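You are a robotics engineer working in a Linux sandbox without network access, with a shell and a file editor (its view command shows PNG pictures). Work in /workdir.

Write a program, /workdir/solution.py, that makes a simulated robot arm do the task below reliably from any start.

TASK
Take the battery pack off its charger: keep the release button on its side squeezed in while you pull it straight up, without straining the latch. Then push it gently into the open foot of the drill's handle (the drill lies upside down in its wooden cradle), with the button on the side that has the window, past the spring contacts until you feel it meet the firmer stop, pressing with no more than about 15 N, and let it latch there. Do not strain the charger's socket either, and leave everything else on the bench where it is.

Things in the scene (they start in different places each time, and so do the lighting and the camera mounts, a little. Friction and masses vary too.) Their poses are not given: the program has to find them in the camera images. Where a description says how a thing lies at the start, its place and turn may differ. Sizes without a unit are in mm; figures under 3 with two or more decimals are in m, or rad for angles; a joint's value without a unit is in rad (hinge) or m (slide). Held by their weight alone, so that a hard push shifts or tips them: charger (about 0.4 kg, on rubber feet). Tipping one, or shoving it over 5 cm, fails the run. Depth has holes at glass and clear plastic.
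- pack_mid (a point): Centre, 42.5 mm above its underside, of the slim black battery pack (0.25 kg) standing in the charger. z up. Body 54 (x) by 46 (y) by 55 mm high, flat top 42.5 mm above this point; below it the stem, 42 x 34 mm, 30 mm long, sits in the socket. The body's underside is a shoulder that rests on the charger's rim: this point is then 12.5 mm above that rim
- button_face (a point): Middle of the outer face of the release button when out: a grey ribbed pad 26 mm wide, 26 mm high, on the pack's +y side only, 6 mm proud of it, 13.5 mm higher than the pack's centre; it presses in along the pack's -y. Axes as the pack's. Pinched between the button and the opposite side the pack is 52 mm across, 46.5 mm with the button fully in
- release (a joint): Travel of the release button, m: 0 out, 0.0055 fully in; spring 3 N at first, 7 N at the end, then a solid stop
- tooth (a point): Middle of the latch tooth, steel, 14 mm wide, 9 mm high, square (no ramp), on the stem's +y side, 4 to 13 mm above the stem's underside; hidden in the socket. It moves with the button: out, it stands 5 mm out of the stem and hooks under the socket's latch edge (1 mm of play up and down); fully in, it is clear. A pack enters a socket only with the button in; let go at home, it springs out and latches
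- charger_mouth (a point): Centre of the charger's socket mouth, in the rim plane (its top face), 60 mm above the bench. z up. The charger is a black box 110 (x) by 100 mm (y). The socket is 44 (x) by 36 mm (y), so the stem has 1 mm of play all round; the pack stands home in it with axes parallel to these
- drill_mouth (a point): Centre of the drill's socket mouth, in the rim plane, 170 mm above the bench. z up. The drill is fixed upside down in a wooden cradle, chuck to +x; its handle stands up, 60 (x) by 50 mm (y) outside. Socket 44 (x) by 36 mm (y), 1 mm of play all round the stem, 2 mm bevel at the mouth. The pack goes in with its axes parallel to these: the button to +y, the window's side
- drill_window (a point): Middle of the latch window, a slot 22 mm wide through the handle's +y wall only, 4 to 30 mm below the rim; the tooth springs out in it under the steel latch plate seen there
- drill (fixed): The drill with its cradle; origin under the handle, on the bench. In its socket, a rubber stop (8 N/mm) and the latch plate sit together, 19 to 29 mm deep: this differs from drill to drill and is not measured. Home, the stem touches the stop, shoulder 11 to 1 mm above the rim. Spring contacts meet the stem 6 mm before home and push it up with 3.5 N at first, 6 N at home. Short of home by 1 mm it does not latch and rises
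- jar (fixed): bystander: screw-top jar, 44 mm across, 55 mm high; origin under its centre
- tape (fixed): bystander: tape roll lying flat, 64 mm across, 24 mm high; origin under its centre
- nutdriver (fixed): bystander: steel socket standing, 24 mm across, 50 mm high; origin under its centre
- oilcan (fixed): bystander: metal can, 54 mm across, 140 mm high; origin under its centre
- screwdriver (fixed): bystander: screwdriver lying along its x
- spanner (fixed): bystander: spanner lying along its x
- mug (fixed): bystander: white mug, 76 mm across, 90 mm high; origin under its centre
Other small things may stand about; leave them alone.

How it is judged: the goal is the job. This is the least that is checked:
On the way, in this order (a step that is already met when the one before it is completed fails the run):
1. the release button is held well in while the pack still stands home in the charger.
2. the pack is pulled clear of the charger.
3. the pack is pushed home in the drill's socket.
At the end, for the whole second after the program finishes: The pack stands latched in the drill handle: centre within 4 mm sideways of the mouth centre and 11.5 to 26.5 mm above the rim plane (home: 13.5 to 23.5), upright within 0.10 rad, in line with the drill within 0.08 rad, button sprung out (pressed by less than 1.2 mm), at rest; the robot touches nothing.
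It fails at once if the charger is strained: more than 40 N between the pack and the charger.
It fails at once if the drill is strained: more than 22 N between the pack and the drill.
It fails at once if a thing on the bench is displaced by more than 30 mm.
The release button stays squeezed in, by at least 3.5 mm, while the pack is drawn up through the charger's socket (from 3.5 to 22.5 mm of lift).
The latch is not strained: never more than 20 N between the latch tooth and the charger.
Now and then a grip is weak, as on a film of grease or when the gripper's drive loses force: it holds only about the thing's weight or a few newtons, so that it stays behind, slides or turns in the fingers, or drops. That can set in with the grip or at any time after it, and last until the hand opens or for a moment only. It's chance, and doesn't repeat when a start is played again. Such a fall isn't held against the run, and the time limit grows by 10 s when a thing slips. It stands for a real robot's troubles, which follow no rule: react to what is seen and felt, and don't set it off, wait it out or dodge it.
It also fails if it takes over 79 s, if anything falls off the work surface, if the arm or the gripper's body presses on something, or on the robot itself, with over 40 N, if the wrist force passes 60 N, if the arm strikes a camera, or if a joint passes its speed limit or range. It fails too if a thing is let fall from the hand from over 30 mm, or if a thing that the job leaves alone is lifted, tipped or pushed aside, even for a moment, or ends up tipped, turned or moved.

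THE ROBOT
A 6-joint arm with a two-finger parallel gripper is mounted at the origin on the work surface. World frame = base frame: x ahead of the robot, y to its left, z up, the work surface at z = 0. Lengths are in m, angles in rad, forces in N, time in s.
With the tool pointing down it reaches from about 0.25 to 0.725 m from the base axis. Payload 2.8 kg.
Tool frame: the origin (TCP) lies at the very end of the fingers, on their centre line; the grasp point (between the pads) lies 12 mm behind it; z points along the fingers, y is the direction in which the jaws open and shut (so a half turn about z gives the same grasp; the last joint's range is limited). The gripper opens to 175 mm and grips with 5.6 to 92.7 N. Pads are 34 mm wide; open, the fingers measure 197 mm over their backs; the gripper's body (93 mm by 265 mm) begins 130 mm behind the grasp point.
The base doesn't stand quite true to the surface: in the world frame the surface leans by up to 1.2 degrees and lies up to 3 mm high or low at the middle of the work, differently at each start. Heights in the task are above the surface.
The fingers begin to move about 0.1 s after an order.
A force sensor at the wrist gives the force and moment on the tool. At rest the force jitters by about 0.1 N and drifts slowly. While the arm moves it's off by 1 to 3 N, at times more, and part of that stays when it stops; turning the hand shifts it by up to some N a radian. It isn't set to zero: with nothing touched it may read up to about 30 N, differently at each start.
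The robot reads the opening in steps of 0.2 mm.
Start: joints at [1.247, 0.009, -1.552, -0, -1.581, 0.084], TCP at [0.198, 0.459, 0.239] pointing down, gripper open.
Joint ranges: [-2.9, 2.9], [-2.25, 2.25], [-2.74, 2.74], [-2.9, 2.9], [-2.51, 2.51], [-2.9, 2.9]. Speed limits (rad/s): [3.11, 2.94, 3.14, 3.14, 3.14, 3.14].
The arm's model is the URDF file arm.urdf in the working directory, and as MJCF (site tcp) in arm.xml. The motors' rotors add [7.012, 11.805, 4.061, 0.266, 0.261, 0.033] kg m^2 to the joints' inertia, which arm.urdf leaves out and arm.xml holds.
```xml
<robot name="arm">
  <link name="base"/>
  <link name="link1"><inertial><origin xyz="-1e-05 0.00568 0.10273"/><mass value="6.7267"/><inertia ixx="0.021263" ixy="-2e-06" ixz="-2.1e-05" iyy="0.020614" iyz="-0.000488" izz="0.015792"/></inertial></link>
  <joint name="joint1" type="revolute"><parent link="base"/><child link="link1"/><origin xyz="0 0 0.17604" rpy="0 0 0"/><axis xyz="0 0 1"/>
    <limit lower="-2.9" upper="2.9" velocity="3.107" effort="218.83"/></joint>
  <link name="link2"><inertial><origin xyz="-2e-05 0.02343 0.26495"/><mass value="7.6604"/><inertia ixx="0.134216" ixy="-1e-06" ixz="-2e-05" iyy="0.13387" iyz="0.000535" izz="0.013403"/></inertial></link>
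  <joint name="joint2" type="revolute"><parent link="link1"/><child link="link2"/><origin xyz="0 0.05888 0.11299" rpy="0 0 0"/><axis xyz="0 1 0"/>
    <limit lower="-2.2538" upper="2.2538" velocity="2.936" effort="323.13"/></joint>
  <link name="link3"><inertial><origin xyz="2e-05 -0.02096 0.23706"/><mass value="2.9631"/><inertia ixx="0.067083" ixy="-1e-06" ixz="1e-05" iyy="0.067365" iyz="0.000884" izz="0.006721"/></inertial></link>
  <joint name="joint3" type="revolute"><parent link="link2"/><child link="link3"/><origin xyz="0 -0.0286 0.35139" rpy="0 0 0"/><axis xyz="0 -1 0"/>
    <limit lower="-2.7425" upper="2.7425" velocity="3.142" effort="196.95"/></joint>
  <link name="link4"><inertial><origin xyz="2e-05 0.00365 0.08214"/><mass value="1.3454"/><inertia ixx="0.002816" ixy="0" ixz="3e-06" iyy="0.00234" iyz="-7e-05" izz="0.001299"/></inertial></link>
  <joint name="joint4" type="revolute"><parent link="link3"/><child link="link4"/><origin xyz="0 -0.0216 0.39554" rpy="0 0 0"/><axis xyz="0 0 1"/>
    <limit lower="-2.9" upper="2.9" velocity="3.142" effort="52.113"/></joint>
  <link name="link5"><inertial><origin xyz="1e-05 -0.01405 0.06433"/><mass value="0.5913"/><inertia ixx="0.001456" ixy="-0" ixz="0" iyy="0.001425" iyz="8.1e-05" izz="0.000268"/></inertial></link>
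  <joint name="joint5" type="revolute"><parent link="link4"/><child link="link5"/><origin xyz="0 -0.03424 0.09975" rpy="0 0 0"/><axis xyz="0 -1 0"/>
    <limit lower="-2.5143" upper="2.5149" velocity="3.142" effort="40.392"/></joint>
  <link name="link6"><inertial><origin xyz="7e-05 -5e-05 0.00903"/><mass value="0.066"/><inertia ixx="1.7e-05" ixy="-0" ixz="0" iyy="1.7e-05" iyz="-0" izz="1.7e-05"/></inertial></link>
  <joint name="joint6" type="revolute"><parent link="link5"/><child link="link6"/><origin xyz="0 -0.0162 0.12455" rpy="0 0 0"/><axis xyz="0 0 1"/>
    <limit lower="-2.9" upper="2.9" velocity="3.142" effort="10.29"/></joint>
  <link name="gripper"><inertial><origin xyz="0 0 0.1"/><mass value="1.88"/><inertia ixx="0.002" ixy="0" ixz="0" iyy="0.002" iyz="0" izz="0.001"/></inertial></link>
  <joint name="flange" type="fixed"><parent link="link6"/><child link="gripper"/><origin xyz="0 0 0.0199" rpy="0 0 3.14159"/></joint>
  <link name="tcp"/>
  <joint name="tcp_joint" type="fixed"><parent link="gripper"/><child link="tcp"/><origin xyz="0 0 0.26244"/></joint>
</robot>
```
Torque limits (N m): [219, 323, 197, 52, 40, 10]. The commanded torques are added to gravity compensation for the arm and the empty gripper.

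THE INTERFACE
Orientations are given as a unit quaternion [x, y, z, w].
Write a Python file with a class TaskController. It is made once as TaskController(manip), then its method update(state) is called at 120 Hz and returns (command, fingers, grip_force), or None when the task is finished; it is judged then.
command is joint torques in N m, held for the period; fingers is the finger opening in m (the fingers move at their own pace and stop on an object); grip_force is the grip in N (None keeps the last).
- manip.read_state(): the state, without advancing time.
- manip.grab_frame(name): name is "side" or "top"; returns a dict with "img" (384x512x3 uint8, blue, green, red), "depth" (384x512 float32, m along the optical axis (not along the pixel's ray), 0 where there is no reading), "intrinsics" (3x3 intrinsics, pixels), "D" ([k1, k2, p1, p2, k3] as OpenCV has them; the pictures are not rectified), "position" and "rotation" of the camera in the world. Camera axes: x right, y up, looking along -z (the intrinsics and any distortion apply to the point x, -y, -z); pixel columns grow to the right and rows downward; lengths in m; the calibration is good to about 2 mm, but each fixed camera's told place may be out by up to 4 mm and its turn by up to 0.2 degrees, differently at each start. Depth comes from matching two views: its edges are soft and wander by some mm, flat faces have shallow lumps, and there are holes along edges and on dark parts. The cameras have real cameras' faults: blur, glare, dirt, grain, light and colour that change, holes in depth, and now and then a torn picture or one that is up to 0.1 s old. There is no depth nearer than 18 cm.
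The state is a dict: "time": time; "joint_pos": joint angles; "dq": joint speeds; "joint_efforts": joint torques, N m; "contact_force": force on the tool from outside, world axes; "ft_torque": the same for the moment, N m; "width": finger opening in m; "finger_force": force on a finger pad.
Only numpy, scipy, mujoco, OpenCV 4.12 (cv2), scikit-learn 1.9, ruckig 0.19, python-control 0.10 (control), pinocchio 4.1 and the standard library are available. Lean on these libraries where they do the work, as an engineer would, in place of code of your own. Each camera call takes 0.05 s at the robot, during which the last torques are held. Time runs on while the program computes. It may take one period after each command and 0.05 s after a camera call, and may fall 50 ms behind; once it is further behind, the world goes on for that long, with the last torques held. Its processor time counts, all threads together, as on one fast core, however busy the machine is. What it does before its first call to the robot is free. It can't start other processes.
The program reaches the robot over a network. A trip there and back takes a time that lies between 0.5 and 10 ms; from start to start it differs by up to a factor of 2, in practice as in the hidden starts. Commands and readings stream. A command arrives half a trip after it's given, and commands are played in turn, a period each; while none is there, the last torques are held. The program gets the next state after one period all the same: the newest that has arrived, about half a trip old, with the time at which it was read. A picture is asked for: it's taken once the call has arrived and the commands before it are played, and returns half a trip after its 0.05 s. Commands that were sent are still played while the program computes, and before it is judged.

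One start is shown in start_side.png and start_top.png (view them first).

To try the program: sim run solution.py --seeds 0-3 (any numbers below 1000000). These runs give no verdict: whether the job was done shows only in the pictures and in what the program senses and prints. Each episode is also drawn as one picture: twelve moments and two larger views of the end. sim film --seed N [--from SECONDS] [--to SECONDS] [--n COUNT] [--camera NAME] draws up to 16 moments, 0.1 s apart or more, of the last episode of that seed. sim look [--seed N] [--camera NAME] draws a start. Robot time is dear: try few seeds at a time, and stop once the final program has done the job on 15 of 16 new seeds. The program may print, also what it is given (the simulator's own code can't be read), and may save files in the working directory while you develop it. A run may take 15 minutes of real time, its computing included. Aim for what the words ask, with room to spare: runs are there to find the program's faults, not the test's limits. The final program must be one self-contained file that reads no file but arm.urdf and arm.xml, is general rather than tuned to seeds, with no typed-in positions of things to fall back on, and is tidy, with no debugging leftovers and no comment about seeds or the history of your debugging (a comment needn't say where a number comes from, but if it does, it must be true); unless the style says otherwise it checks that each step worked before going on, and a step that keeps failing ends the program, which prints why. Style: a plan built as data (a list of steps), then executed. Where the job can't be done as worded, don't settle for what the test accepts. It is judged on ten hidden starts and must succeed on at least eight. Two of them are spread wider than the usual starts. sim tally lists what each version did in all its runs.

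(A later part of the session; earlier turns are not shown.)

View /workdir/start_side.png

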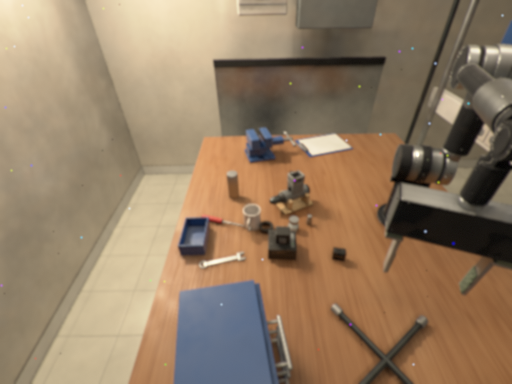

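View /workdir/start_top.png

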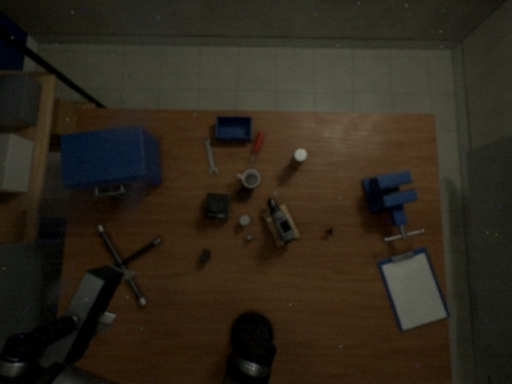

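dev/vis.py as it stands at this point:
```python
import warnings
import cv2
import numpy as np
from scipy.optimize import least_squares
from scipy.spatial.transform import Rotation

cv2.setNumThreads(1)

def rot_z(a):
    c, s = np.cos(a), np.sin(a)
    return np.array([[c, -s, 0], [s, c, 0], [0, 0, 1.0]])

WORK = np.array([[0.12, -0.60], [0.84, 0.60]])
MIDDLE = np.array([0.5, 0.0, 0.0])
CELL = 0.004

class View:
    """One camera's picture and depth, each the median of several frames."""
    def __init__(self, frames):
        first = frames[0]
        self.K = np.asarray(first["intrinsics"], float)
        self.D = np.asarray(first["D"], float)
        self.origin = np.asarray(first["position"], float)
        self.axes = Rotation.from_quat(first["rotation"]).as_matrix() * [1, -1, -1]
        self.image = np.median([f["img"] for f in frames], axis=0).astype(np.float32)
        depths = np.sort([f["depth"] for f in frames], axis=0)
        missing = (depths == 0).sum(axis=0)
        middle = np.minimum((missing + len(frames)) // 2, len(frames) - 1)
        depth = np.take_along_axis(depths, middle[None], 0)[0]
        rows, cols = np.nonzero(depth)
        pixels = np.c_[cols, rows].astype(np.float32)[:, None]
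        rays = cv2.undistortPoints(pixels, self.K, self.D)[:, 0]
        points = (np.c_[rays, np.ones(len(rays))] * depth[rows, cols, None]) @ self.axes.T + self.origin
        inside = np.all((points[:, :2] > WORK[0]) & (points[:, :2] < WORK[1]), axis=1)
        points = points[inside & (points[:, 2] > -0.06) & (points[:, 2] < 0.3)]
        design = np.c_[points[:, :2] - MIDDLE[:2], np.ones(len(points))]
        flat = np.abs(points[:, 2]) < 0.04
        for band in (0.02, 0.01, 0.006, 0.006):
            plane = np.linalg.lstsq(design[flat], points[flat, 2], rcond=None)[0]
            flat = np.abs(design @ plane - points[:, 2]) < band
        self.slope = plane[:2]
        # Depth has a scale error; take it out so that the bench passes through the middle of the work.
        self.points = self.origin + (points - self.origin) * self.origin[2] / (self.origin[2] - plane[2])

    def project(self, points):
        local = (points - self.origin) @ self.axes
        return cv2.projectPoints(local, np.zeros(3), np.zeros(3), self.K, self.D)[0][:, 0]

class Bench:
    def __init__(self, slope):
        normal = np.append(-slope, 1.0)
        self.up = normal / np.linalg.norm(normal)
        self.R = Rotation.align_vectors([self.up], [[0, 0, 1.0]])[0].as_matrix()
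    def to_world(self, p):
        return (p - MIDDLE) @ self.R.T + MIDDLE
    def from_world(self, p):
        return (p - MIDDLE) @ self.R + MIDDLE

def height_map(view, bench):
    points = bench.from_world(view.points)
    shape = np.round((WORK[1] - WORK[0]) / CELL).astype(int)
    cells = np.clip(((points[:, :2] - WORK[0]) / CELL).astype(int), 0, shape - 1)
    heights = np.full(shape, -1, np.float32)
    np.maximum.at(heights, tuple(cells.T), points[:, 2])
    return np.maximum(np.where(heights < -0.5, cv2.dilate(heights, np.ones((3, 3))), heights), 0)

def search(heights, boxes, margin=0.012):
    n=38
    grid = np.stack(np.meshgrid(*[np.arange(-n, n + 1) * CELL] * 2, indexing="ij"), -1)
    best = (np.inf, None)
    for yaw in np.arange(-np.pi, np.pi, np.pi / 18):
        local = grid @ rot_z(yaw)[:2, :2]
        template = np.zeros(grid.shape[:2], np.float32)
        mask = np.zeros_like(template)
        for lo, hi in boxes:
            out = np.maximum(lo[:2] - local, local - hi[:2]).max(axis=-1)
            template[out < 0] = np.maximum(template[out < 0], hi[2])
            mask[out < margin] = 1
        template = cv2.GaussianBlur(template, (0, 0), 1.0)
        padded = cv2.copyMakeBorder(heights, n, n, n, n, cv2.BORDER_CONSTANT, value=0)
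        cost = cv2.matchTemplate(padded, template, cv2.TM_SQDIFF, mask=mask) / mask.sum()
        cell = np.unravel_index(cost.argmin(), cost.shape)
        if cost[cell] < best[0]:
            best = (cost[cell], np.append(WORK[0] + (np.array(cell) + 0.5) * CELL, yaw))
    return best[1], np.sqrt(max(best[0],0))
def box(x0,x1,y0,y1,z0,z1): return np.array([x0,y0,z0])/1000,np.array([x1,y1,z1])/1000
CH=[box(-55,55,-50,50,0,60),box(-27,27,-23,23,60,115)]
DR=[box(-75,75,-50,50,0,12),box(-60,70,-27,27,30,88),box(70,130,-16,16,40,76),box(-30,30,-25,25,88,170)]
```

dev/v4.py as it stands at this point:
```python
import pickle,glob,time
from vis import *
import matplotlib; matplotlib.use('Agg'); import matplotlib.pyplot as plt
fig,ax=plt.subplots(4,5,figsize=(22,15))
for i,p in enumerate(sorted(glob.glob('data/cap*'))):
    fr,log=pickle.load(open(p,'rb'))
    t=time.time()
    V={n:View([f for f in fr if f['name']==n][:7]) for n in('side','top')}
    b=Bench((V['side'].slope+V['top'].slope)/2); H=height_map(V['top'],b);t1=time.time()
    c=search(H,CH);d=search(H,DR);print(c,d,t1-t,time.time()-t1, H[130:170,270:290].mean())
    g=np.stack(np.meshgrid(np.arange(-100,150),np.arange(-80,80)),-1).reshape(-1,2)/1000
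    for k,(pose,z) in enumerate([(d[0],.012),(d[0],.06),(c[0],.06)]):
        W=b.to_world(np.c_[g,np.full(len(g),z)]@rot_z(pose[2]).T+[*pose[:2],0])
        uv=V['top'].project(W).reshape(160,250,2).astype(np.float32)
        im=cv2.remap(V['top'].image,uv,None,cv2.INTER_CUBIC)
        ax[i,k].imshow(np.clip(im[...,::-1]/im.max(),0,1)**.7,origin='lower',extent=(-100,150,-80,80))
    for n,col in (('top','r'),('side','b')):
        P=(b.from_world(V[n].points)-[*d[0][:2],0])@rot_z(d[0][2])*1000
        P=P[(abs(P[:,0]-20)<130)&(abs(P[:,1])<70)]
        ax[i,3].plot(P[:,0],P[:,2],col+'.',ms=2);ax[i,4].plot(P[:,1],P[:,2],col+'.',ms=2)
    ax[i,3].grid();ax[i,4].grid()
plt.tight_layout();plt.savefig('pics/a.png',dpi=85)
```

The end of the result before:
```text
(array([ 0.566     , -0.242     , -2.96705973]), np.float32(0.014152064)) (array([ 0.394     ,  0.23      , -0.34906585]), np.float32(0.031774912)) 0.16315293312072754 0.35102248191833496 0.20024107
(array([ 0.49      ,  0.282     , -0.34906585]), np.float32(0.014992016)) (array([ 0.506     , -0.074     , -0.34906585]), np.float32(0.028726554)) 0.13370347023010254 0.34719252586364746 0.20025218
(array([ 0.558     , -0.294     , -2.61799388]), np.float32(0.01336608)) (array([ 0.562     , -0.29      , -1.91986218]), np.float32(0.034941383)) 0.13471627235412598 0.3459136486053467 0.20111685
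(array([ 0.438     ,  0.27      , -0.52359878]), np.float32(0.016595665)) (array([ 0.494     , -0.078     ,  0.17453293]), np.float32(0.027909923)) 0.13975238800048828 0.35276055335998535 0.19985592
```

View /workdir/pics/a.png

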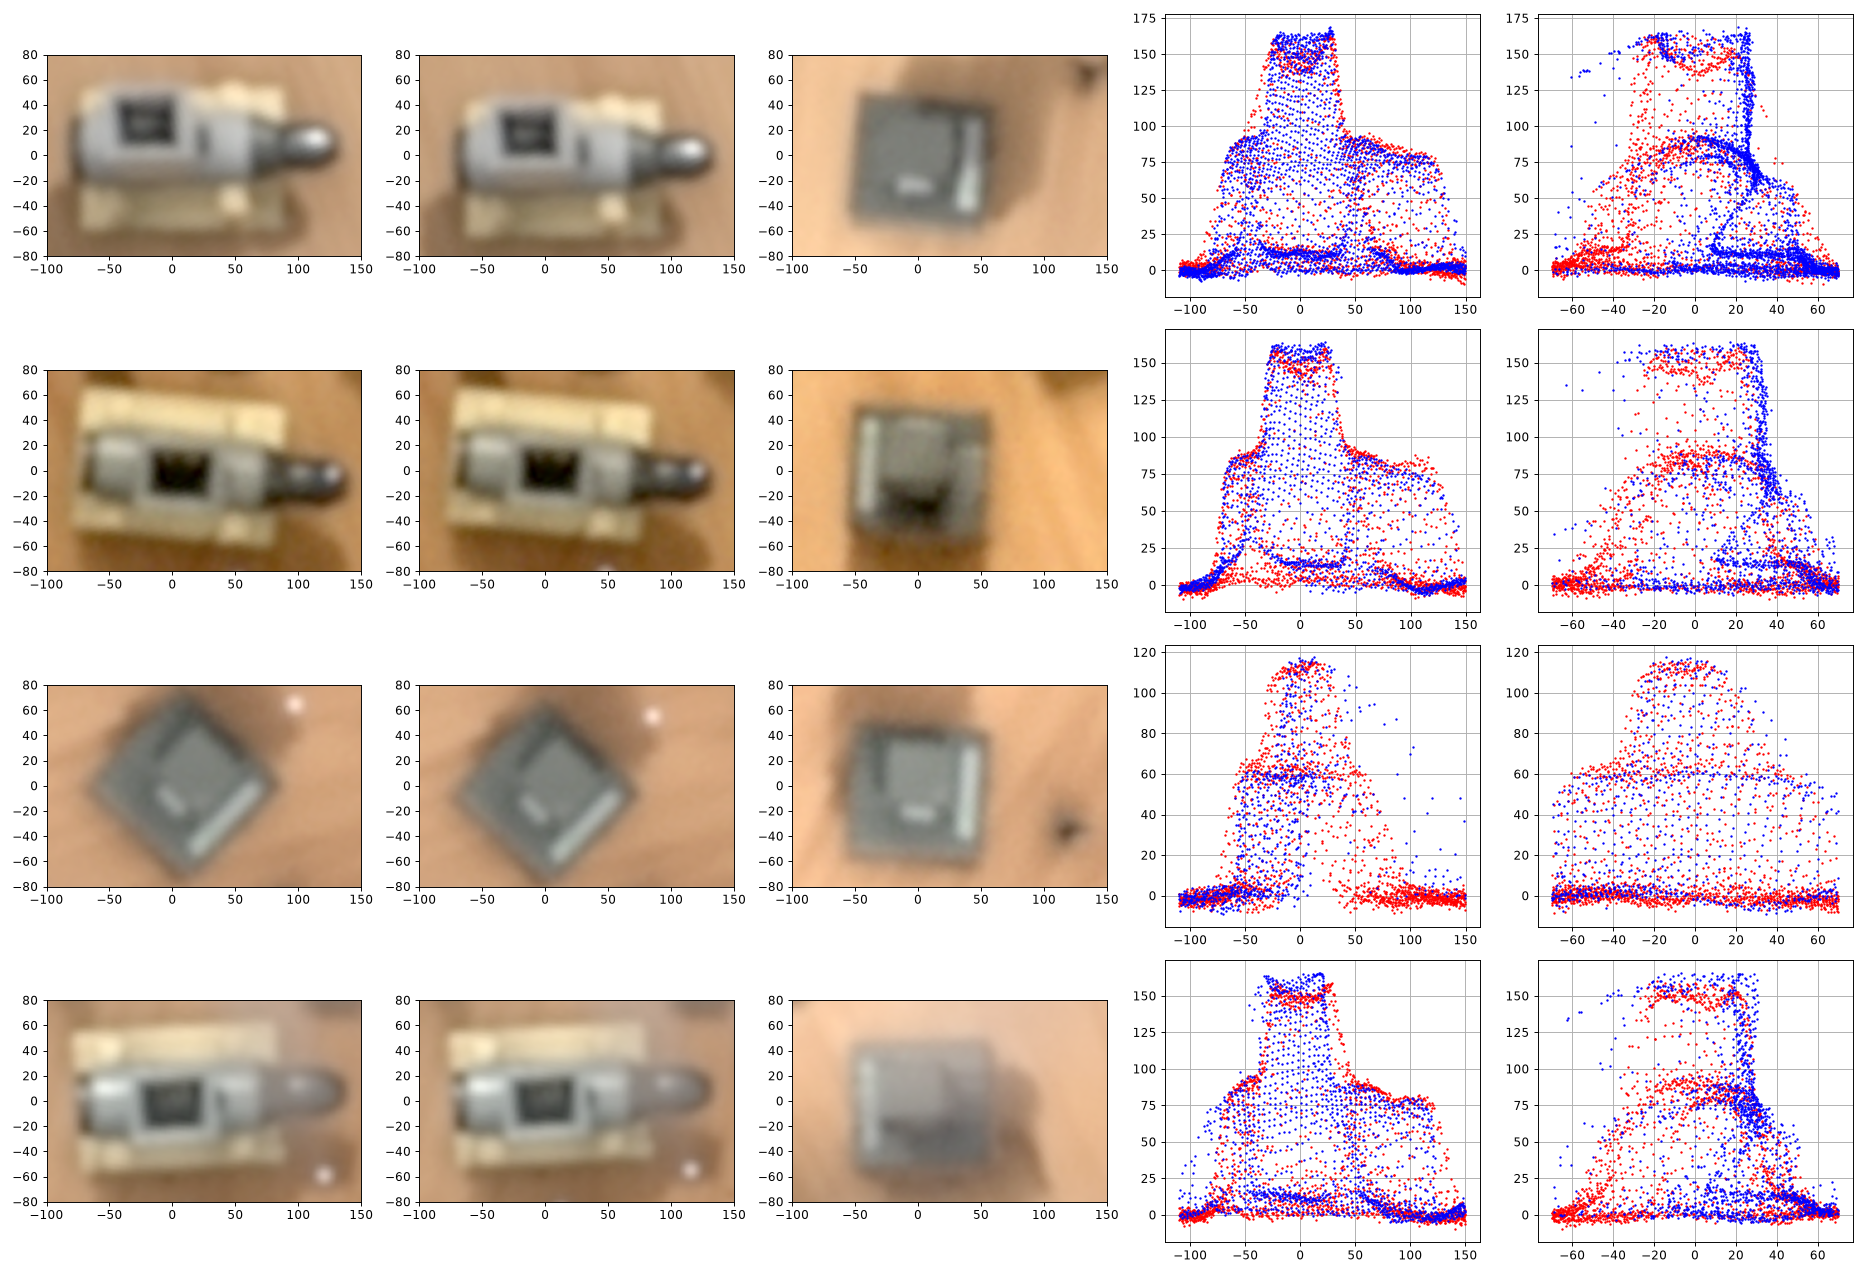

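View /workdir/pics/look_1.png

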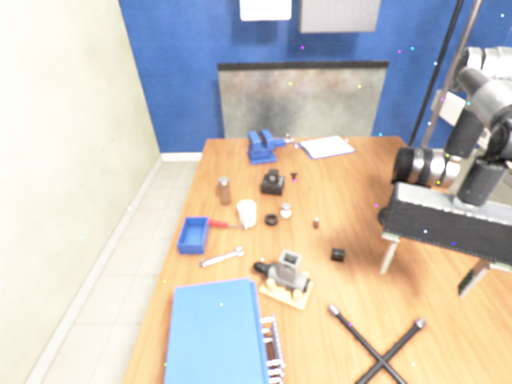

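```bash
cd /workdir; python - <<'E'
s=open('dev/vis.py').read()
s=s[:s.index('def height_map')]
s+='''
def height_map(view, bench):
    """Height above the bench on a grid; NaN where nothing was seen."""
    points = bench.from_world(view.points)
    shape = np.round((WORK[1] - WORK[0]) / CELL).astype(int)
    cells = np.clip(((points[:, :2] - WORK[0]) / CELL).astype(int), 0, shape - 1)
    heights = np.full(shape, -1, np.float32)
    np.maximum.at(heights, tuple(cells.T), points[:, 2])
    heights = np.where(heights < -0.5, cv2.dilate(heights, np.ones((2, 2))), heights)
    return np.where(heights < -0.5, np.nan, heights)


def box(x, y, z):
    return np.array(list(itertools.product(x, y, z))) * MM


def barrel(x, radius, height):
    angles = np.arange(12) * np.pi / 6
    return np.array([[end, radius * np.cos(a), height + radius * np.sin(a)] for end in x for a in angles]) * MM


class Shape:
    """A part as convex solids, listed in the order in which they hide one another from above."""

    def __init__(self, *solids):
        self.solids = solids
        self.faces = []
        for index, corners in enumerate(solids):
            for plane in np.unique(ConvexHull(corners).equations.round(7) + 0.0, axis=0):
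                face = corners[np.abs(corners @ plane[:3] + plane[3]) < 1e-6]
                self.faces.append((index, plane[:3], face))

PLATE = box((-72, 88), (-53, 53), (0, 12))
DRILL = Shape(PLATE, barrel((-75, -65), 26, 61), barrel((68, 132), 19, 61), barrel((-65, 68), 31, 61),
              box((-30, 30), (-25, 25), (82, 170)), box((-23, 23), (-19, 19), (169.9, 170)))
CHARGER = Shape(box((-55, 55), (-50, 50), (0, 60)), box((-47, -37), (-40, 40), (60, 60.5)),
                box((-27, 27), (-23, 23), (60, 115)), box((-13, 13), (23, 29), (73, 99)))


def search(heights, shape):
    """The (x, y, yaw) at which the shape best explains the height map, and the rms misfit."""
    reach = 38
    grid = np.stack(np.meshgrid(*[np.arange(-reach, reach + 1) * CELL] * 2, indexing="ij"), -1)
    seen = np.isfinite(heights).astype(np.float32)
    heights = np.nan_to_num(heights)
    correlate = lambda image, kernel: cv2.filter2D(image, -1, kernel, borderType=cv2.BORDER_CONSTANT)
    best = (np.inf, None)
    for yaw in np.arange(-np.pi, np.pi, np.pi / 12):
        local = grid @ rot_z(yaw)[:2, :2]
        template, mask = np.zeros((2,) + grid.shape[:2], np.float32)
        for corners in shape.solids:
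            low, high = corners.min(axis=0), corners.max(axis=0)
            outside = np.maximum(low[:2] - local, local - high[:2]).max(axis=-1)
            template[outside < 0] = np.maximum(template[outside < 0], high[2])
            mask[outside < 0.016] = 1
        template = cv2.GaussianBlur(template, (0, 0), 1.5)
        unseen = mask.sum() - correlate(seen, mask)
        cost = (correlate(heights ** 2, mask) - 2 * correlate(heights, template * mask)
                + correlate(seen, template ** 2 * mask) + unseen * 0.03 ** 2) / mask.sum()
        cell = np.unravel_index(cost.argmin(), cost.shape)
        if cost[cell] < best[0]:
            best = (cost[cell], np.append(WORK[0] + (np.array(cell) + 0.5) * CELL, yaw))
    return best[1], np.sqrt(max(best[0], 0))


class PictureFit:
    """Compares one picture with a blurred drawing of a shape whose faces take whatever colours fit best."""
    FINE = 4
    BLUR = 1.1

    def __init__(self, view, bench, shape, pose):
        self.view, self.bench, self.shape = view, bench, shape
        outline = view.project(self.place(np.vstack(shape.solids), pose))
        self.corner = np.maximum(outline.min(axis=0).astype(int) - 7, 0)
        end = outline.max(axis=0).astype(int) + 8
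        patch = view.image[self.corner[1]:end[1], self.corner[0]:end[0]]
        self.size = patch.shape[:2]
        rows, cols = np.indices(np.multiply(self.size, self.FINE)) // self.FINE
        self.pixel = rows * self.size[1] + cols
        near = np.zeros(self.size, np.uint8)
        cv2.fillConvexPoly(near, cv2.convexHull(np.round(outline - self.corner).astype(np.int32)), 1)
        self.used = cv2.dilate(near, np.ones((9, 9))) > 0
        self.colours = patch[self.used].astype(float)
        spots = np.argwhere(self.used)
        nodes = np.argwhere(np.ones((5, 5))) / 4 * self.size
        self.backdrop = np.prod(np.maximum(1 - np.abs(spots[:, None] - nodes) * 4 / self.size, 0), axis=-1)
        self.corners = np.vstack([face for _, _, face in shape.faces])
        self.splits = np.cumsum([len(face) for _, _, face in shape.faces])[:-1]

    def place(self, points, pose):
        return self.bench.to_world(points @ rot_z(pose[2]).T + [pose[0], pose[1], 0])

    def coverage(self, pose):
        eye = (self.bench.from_world(self.view.origin) - [pose[0], pose[1], 0]) @ rot_z(pose[2])
        pixels = (self.view.project(self.place(self.corners, pose)) - self.corner + 0.5) * self.FINE - 0.5
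        labels = np.zeros(self.pixel.shape, np.uint8)
        count = 1
        for (_, normal, face), outline in zip(self.shape.faces, np.split(pixels, self.splits)):
            if normal @ (eye - face[0]) > 0:
                cv2.fillConvexPoly(labels, cv2.convexHull(np.round(outline * 16).astype(np.int32)), count, shift=4)
                count += 1
        cover = np.bincount((self.pixel * count + labels).ravel(), minlength=self.used.size * count)
        cover = cover.reshape(self.size + (count,)).astype(np.float32) / self.FINE ** 2
        return cv2.GaussianBlur(cover, (0, 0), self.BLUR)[self.used]

    def residual(self, pose):
        cover = self.coverage(pose)
        design = np.hstack([cover[:, 1:], cover[:, :1] * self.backdrop])
        paint = np.linalg.solve(design.T @ design + 1e-3 * np.eye(design.shape[1]), design.T @ self.colours)
        return self.colours - design @ paint

    def refine(self, pose, rounds=8):
        steps = np.diag([0.001, 0.001, 0.02])
        for _ in range(rounds):
            error = self.residual(pose)
            white = np.linalg.cholesky(np.linalg.inv(np.cov(error.T) + 2 * np.eye(3)))
            weight = 1 / np.sqrt(1 + ((error @ white) ** 2).sum(axis=1, keepdims=True) / 4)
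            slopes = [((self.residual(pose + s) - self.residual(pose - s)) / 2 @ white * weight).ravel() for s in steps]
            move = np.linalg.lstsq(np.transpose(slopes), -(error @ white * weight).ravel(), rcond=None)[0]
            pose = pose + steps @ np.clip(move, -4, 4)
            if np.abs(move).max() < 0.1:
                break
        return pose

    def misfit(self, pose):
        return np.log(np.mean(self.residual(pose) ** 2))
'''
s=s.replace('import warnings','import itertools').replace('from scipy.optimize import least_squares','from scipy.spatial import ConvexHull').replace('CELL = 0.004','CELL = 0.004\nMM = 0.001')
open('dev/vis.py','w').write(s)
E
cat > dev/v5.py <<'E'
import pickle,glob,time
from vis import *
np.set_printoptions(precision=4,suppress=True)
rows=[]
for i,p in enumerate(sorted(glob.glob('data/cap*'))):
    fr,log=pickle.load(open(p,'rb'))
    V={n:View([f for f in fr if f['name']==n][:7]) for n in('side','top')}
    b=Bench((V['side'].slope+V['top'].slope)/2); H=height_map(V['top'],b);t1=time.time()
    c=search(H,CHARGER);d=search(H,DRILL);print(c,d,time.time()-t1)
    row=[];res={}
    for S,p0,nm in((DRILL,d[0],'d'),(CHARGER,c[0],'c')):
        if nm=='c':
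            p0=PictureFit(V['top'],b,S,p0).refine(p0)
            sc=[]
            fits=[PictureFit(V[n],b,S,p0) for n in V]
            for k in range(4):
                pk=p0+[0,0,k*np.pi/2]
                sc.append([f.misfit(f.refine(pk,3)) for f in fits])
            print(np.array(sc).T);p0=p0+[0,0,np.argmin(np.sum(sc,1))*np.pi/2]
        for n in('top','side'):
            t=time.time();f=PictureFit(V[n],b,S,p0);q=f.refine(p0);print(nm,n,q,f.misfit(q),time.time()-t);res[nm,n]=q
            im=np.zeros(f.size+(3,));im[f.used]=f.colours;m=im.copy();m[f.used]-=f.residual(q)
            for x in(im,m):row.append(cv2.resize(np.clip(x/im.max(),0,1)**.7*255,(220,220),interpolation=cv2.INTER_CUBIC))
    print('  top-side d',res['d','top']-res['d','side'],'c',res['c','top']-res['c','side'])
    rows.append(np.hstack(row))
cv2.imwrite('pics/a.png',np.vstack(rows))
E
OMP_NUM_THREADS=1 python dev/v5.py
```

View /workdir/pics/a.png

```text
(array([ 0.566 , -0.242 ,  0.2618]), np.float32(0.011111906)) (array([ 0.394 ,  0.23  , -0.2618]), np.float32(0.021691052)) 0.4527103900909424
d top [ 0.3967  0.2246 -0.3425] 5.2662770957157985 0.07004594802856445
d side [ 0.3949  0.2321 -0.3342] 4.877109369929162 0.0861661434173584
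[[2.3024 3.5254 3.504  3.4631]
 [3.9003 4.1964 4.2994 4.4085]]
c top [ 0.5616 -0.236   0.0747] 3.9217016463047925 0.025842905044555664
c side [ 0.563  -0.2328  0.0832] 2.2352420535657753 0.029887914657592773
  top-side d [ 0.0018 -0.0075 -0.0083] c [-0.0014 -0.0032 -0.0085]
(array([ 0.49  ,  0.286 , -0.5236]), np.float32(0.012954339)) (array([ 0.51  , -0.07  , -0.5236]), np.float32(0.017371675)) 0.4424431324005127
d top [ 0.5058 -0.0686 -0.4521] 4.796151906022119 0.056264638900756836
d side [ 0.5061 -0.0661 -0.4406] 4.945705987082792 0.07096004486083984
[[3.6792 5.2055 4.9376 5.0946]
 [3.581  3.839  4.1914 4.2563]]
c top [ 0.4909  0.2799 -0.4009] 3.58099767211341 0.008721113204956055
c side [ 0.491   0.2882 -0.392 ] 3.645369236859676 0.04462242126464844
  top-side d [-0.0003 -0.0026 -0.0115] c [-0.0001 -0.0083 -0.0089]
(array([ 0.558 , -0.294 ,  0.5236]), np.float32(0.009787537)) (array([0.566, 0.322, 0.   ]), np.float32(0.025026029)) 0.44115376472473145
d top [ 0.5591  0.3192 -0.0935] 3.879146560579739 0.06421589851379395
d side [ 0.5636  0.3138 -0.0543] 5.345818038887431 0.08966779708862305
[[3.4431 3.7895 3.7769 3.8396]
 [2.6084 3.8851 3.8559 4.1078]]
c top [ 0.5561 -0.2873  0.4508] 2.6357751401726257 0.015516042709350586
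c side [ 0.5618 -0.2977  0.4662] 3.3969718069009898 0.028479814529418945
  top-side d [-0.0045  0.0054 -0.0393] c [-0.0057  0.0103 -0.0154]
(array([ 0.438 ,  0.27  , -0.5236]), np.float32(0.013774246)) (array([ 0.498 , -0.078 ,  0.2618]), np.float32(0.013193317)) 0.43935537338256836
d top [ 0.4914 -0.0746  0.2184] 5.046983681883016 0.05749797821044922
d side [ 0.4885 -0.0764  0.2361] 5.336177950027589 0.07268500328063965
[[4.1373 5.3816 4.8924 5.4745]
 [4.6614 4.8215 4.8267 4.8876]]
c top [ 0.4389  0.266  -0.4846] 4.656001156335521 0.02492976188659668
c side [ 0.4339  0.2643 -0.4871] 4.111538891011328 0.03084731101989746
  top-side d [ 0.0029  0.0018 -0.0177] c [0.005  0.0017 0.0025]
[ WARN:0@4.070] global loadsave.cpp:1063 imwrite_ Unsupported depth image for selected encoder is fallbacked to CV_8U.
```

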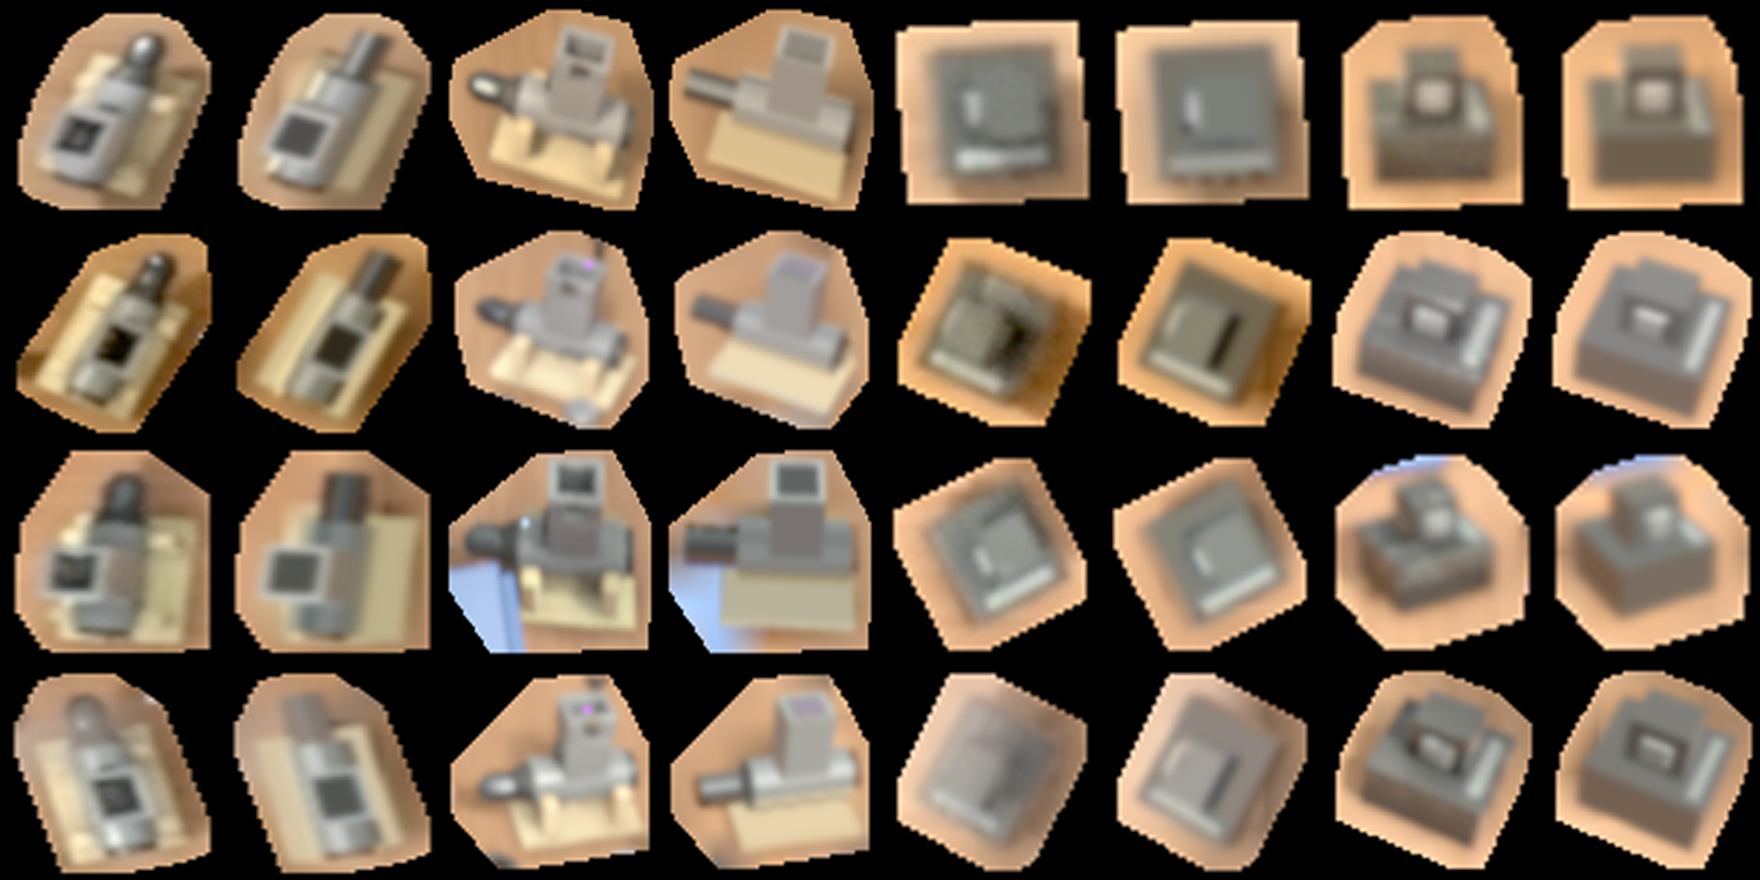

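```bash
cd /workdir; cat > dev/idrun.py <<'E'
import numpy as np, mujoco, pickle
from scipy.spatial.transform import Rotation
DT=1/120
class TaskController:
    def __init__(s,m):
        s.m=m; s.model=mujoco.MjModel.from_xml_path('arm.xml'); s.model.opt.gravity[:]=0
        s.d=mujoco.MjData(s.model); s.g=None; s.log=[]; s.w=.175; s.I=np.zeros(6); s.ex=np.zeros(6); s.tag=''
    def fk(s,q):
        s.d.qpos[:]=q; mujoco.mj_kinematics(s.model,s.d); mujoco.mj_comPos(s.model,s.d)
        J=np.zeros((6,6)); mujoco.mj_jacSite(s.model,s.d,J[:3],J[3:],0)
        return s.d.site_xpos[0].copy(), s.d.site_xmat[0].reshape(3,3).copy(), J
    def ik(s,p,R,q):
        for _ in range(3):
            a,B,J=s.fk(q); q=q+np.linalg.solve(J,np.r_[p-a,Rotation.from_matrix(R@B.T).as_rotvec()])
        return q
    def move(s,dp,rv,T):
        p0,R0=s.p,s.R
        n=int(T/DT)
        for i in range(1,n+1):
            u=i/n;u=u**3*(10-15*u+6*u*u)
            s.p=p0+u*np.array(dp); s.R=Rotation.from_rotvec(u*np.array(rv)).as_matrix()@R0; yield
    def wait(s,T):
        for _ in range(int(T/DT)): yield
    def run(s):
        print(s.R)
        yield from s.wait(.3); s.w=.08
        yield from s.move([.3,-.46,.03],[0,0,-1.16],2.); yield from s.wait(1)
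        for ax in range(3):
            for sg in(1,-1):
                yield from s.move(np.eye(3)[ax]*.008*sg,[0,0,0],1.5); yield from s.wait(.3)
        yield from s.move([0,0,0],[0,0,1.57],1.2); yield from s.wait(.7)
        s.w=0
        yield from s.move([0,0,0],[0,0,-1.57],1.2); yield from s.wait(.7)
        for i in range(120): s.w=i/120*.01; yield
        yield from s.wait(.5)
        for j in(0,1,4):
            s.ex[j]=[25,25,4,0,4][j]; yield from s.wait(.05); s.ex[:]=0; yield from s.wait(.6)
    def update(s,st):
        q=st['joint_pos'];dq=st['dq']
        if s.g is None:
            s.qr=q.copy(); s.v=np.zeros(6); s.p,s.R,_=s.fk(q); s.g=s.run()
        try: next(s.g)
        except StopIteration:
            pickle.dump(s.log,open('data/id.pkl','wb')); return None
        qr=s.ik(s.p,s.R,s.qr); v=(qr-s.qr)/DT; a=(v-s.v)/DT
        e=s.qr-q; ev=s.v-dq; s.qr,s.v=qr,v
        s.d.qpos[:]=q; s.d.qvel[:]=dq; mujoco.mj_forward(s.model,s.d)
        M=np.zeros((6,6)); mujoco.mj_fullM(s.model,M,s.d.qM)
        s.I+=e*DT*4
        ff=M@a+s.d.qfrc_bias
        tau=ff+M@(500*(e+s.I)+34*ev)+s.ex
        s.log.append(dict(st,qr=qr,v=v,tau=tau,ff=ff,p=s.fk(q)[0],pr=s.p,w=s.w,M=np.diag(M).copy()))
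        return tau,s.w,30
E
sim run dev/idrun.py --seeds 0
cat > dev/p1.py <<'E'
import pickle,numpy as np
import matplotlib; matplotlib.use('Agg'); import matplotlib.pyplot as plt
L=pickle.load(open('data/id.pkl','rb'));g=lambda k:np.array([l[k] for l in L]);t=g('time')
fig,ax=plt.subplots(6,2,figsize=(22,16))
for j in range(6):
    ax[j,0].plot(t,(g('tau')-g('ff'))[:,j]);b=ax[j,0].twinx();b.plot(t,np.clip(g('v')[:,j],-.05,.05),'r')
ax[0,1].plot(t,(g('p')-g('pr'))*1000);ax[0,1].set_ylim(-2,2);ax[1,1].plot(t,g('contact_force'));ax[2,1].plot(t,g('ft_torque'));ax[3,1].plot(t,g('width'),t,g('w'));ax[4,1].plot(t,g('finger_force'));ax[5,1].plot(t[-240:],g('dq')[-240:],'.-')
for a in ax.ravel():a.grid()
print(g('M')[600],np.unique(np.diff(t).round(4),return_counts=True))
plt.tight_layout();plt.savefig('pics/a.png',dpi=85)
E
python dev/p1.py
```

View /workdir/pics/a.png

```text
seed 0: stopped at 0.00 s: the program stopped with an error, or used up its computing time (0.0 s)
  peaks (forces smoothed over 0.04 s; joint_speed as a share of its limit): {'wrist_N': 0.0, 'joint_speed': 0.0}
  printed:
    Traceback (most recent call last):
      File "/workdir/dev/idrun.py", line 48, in update
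        M=np.zeros((6,6)); mujoco.mj_fullM(s.model,M,s.d.qM)
                           ~~~~~~~~~~~~~~~^^^^^^^^^^^^^^^^^^
    TypeError: mj_fullM(): incompatible function arguments. The following argument types are supported:
        1. (m: mujoco._structs.MjModel, d: mujoco._structs.MjData, dst: typing.Annotated[numpy.typing.NDArray[numpy.float64], "[m, n]", "flags.writeable", "flags.c_contiguous"]) -> None
    
    Invoked with: <mujoco._structs.MjModel object at 0x7ff93fb81fb0>, array([[0., 0., 0., 0., 0., 0.],
           [0., 0., 0., 0., 0., 0.],
           [0., 0., 0., 0., 0., 0.],
           [0., 0., 0., 0., 0., 0.],
           [0., 0., 0., 0., 0., 0.],
           [0., 0., 0., 0., 0., 0.]]), array([ 8.27894027e+00,  1.42735119e+01, -1.66077887e-01,  5.33998326e+00,
           -1.11829594e+00,  2.07927908e-02,  3.93073613e-01, -6.00558930e-02,
            6.08183084e-02,  2.52334798e-01,  3.80407594e-01,  2.58430049e-04,
            1.16872836e-01,  6.10730191e-02,  2.11338494e-02,  3.35170005e-02,
           -3.87765200e-07, -9.61782409e-06, -4.93647119e-07, -5.26365088e-07,
           -1.01468983e-03])
    [[ 3.96562465e-01  9.18007608e-01 -4.93295236e-04]
     [ 9.18006955e-01 -3.96562771e-01 -1.09538805e-03]
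     [-1.20119709e-03 -1.84586708e-05 -9.99999278e-01]]
1 run
Traceback (most recent call last):
  File "/workdir/dev/p1.py", line 3, in <module>
    L=pickle.load(open('data/id.pkl','rb'));g=lambda k:np.array([l[k] for l in L]);t=g('time')
                  ~~~~^^^^^^^^^^^^^^^^^^^^
FileNotFoundError: [Errno 2] No such file or directory: 'data/id.pkl'
```

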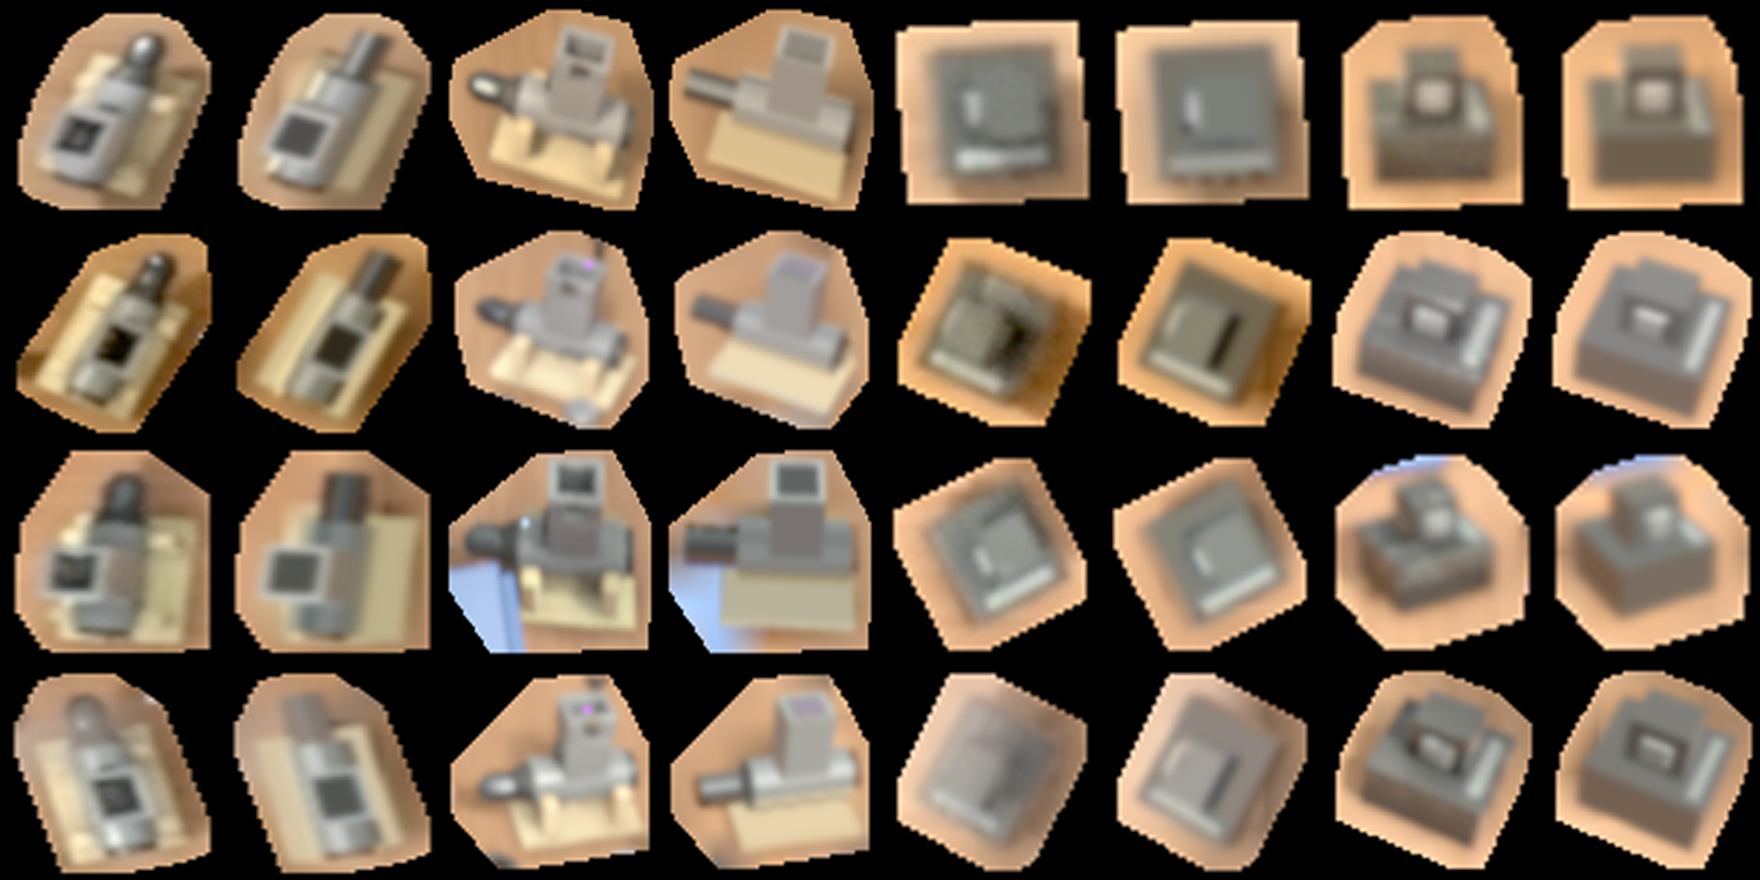

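```bash
cd /workdir; sed -i 's/mj_fullM(s.model,M,s.d.qM)/mj_fullM(s.model,s.d,M)/' dev/idrun.py; sim run dev/idrun.py --seeds 0; python dev/p1.py
```

View /workdir/pics/a.png

```text
seed 0: ran (22.77 s, 0.12 s of it while the program computed)
  peaks (forces smoothed over 0.04 s; joint_speed as a share of its limit): {'wrist_N': 1.88, 'joint_speed': 0.8}
  printed:
    [[ 3.96562465e-01  9.18007608e-01 -4.93295236e-04]
     [ 9.18006955e-01 -3.96562771e-01 -1.09538805e-03]
     [-1.20119709e-03 -1.84586708e-05 -9.99999278e-01]]
seed 0 drawn, picture: /workdir/pics/film_6_0.png
1 run
[ 8.31480017 14.39443561  5.3095546   0.39249409  0.38040759  0.033517  ] (array([0.0083, 0.0084]), array([1707,  854]))
```

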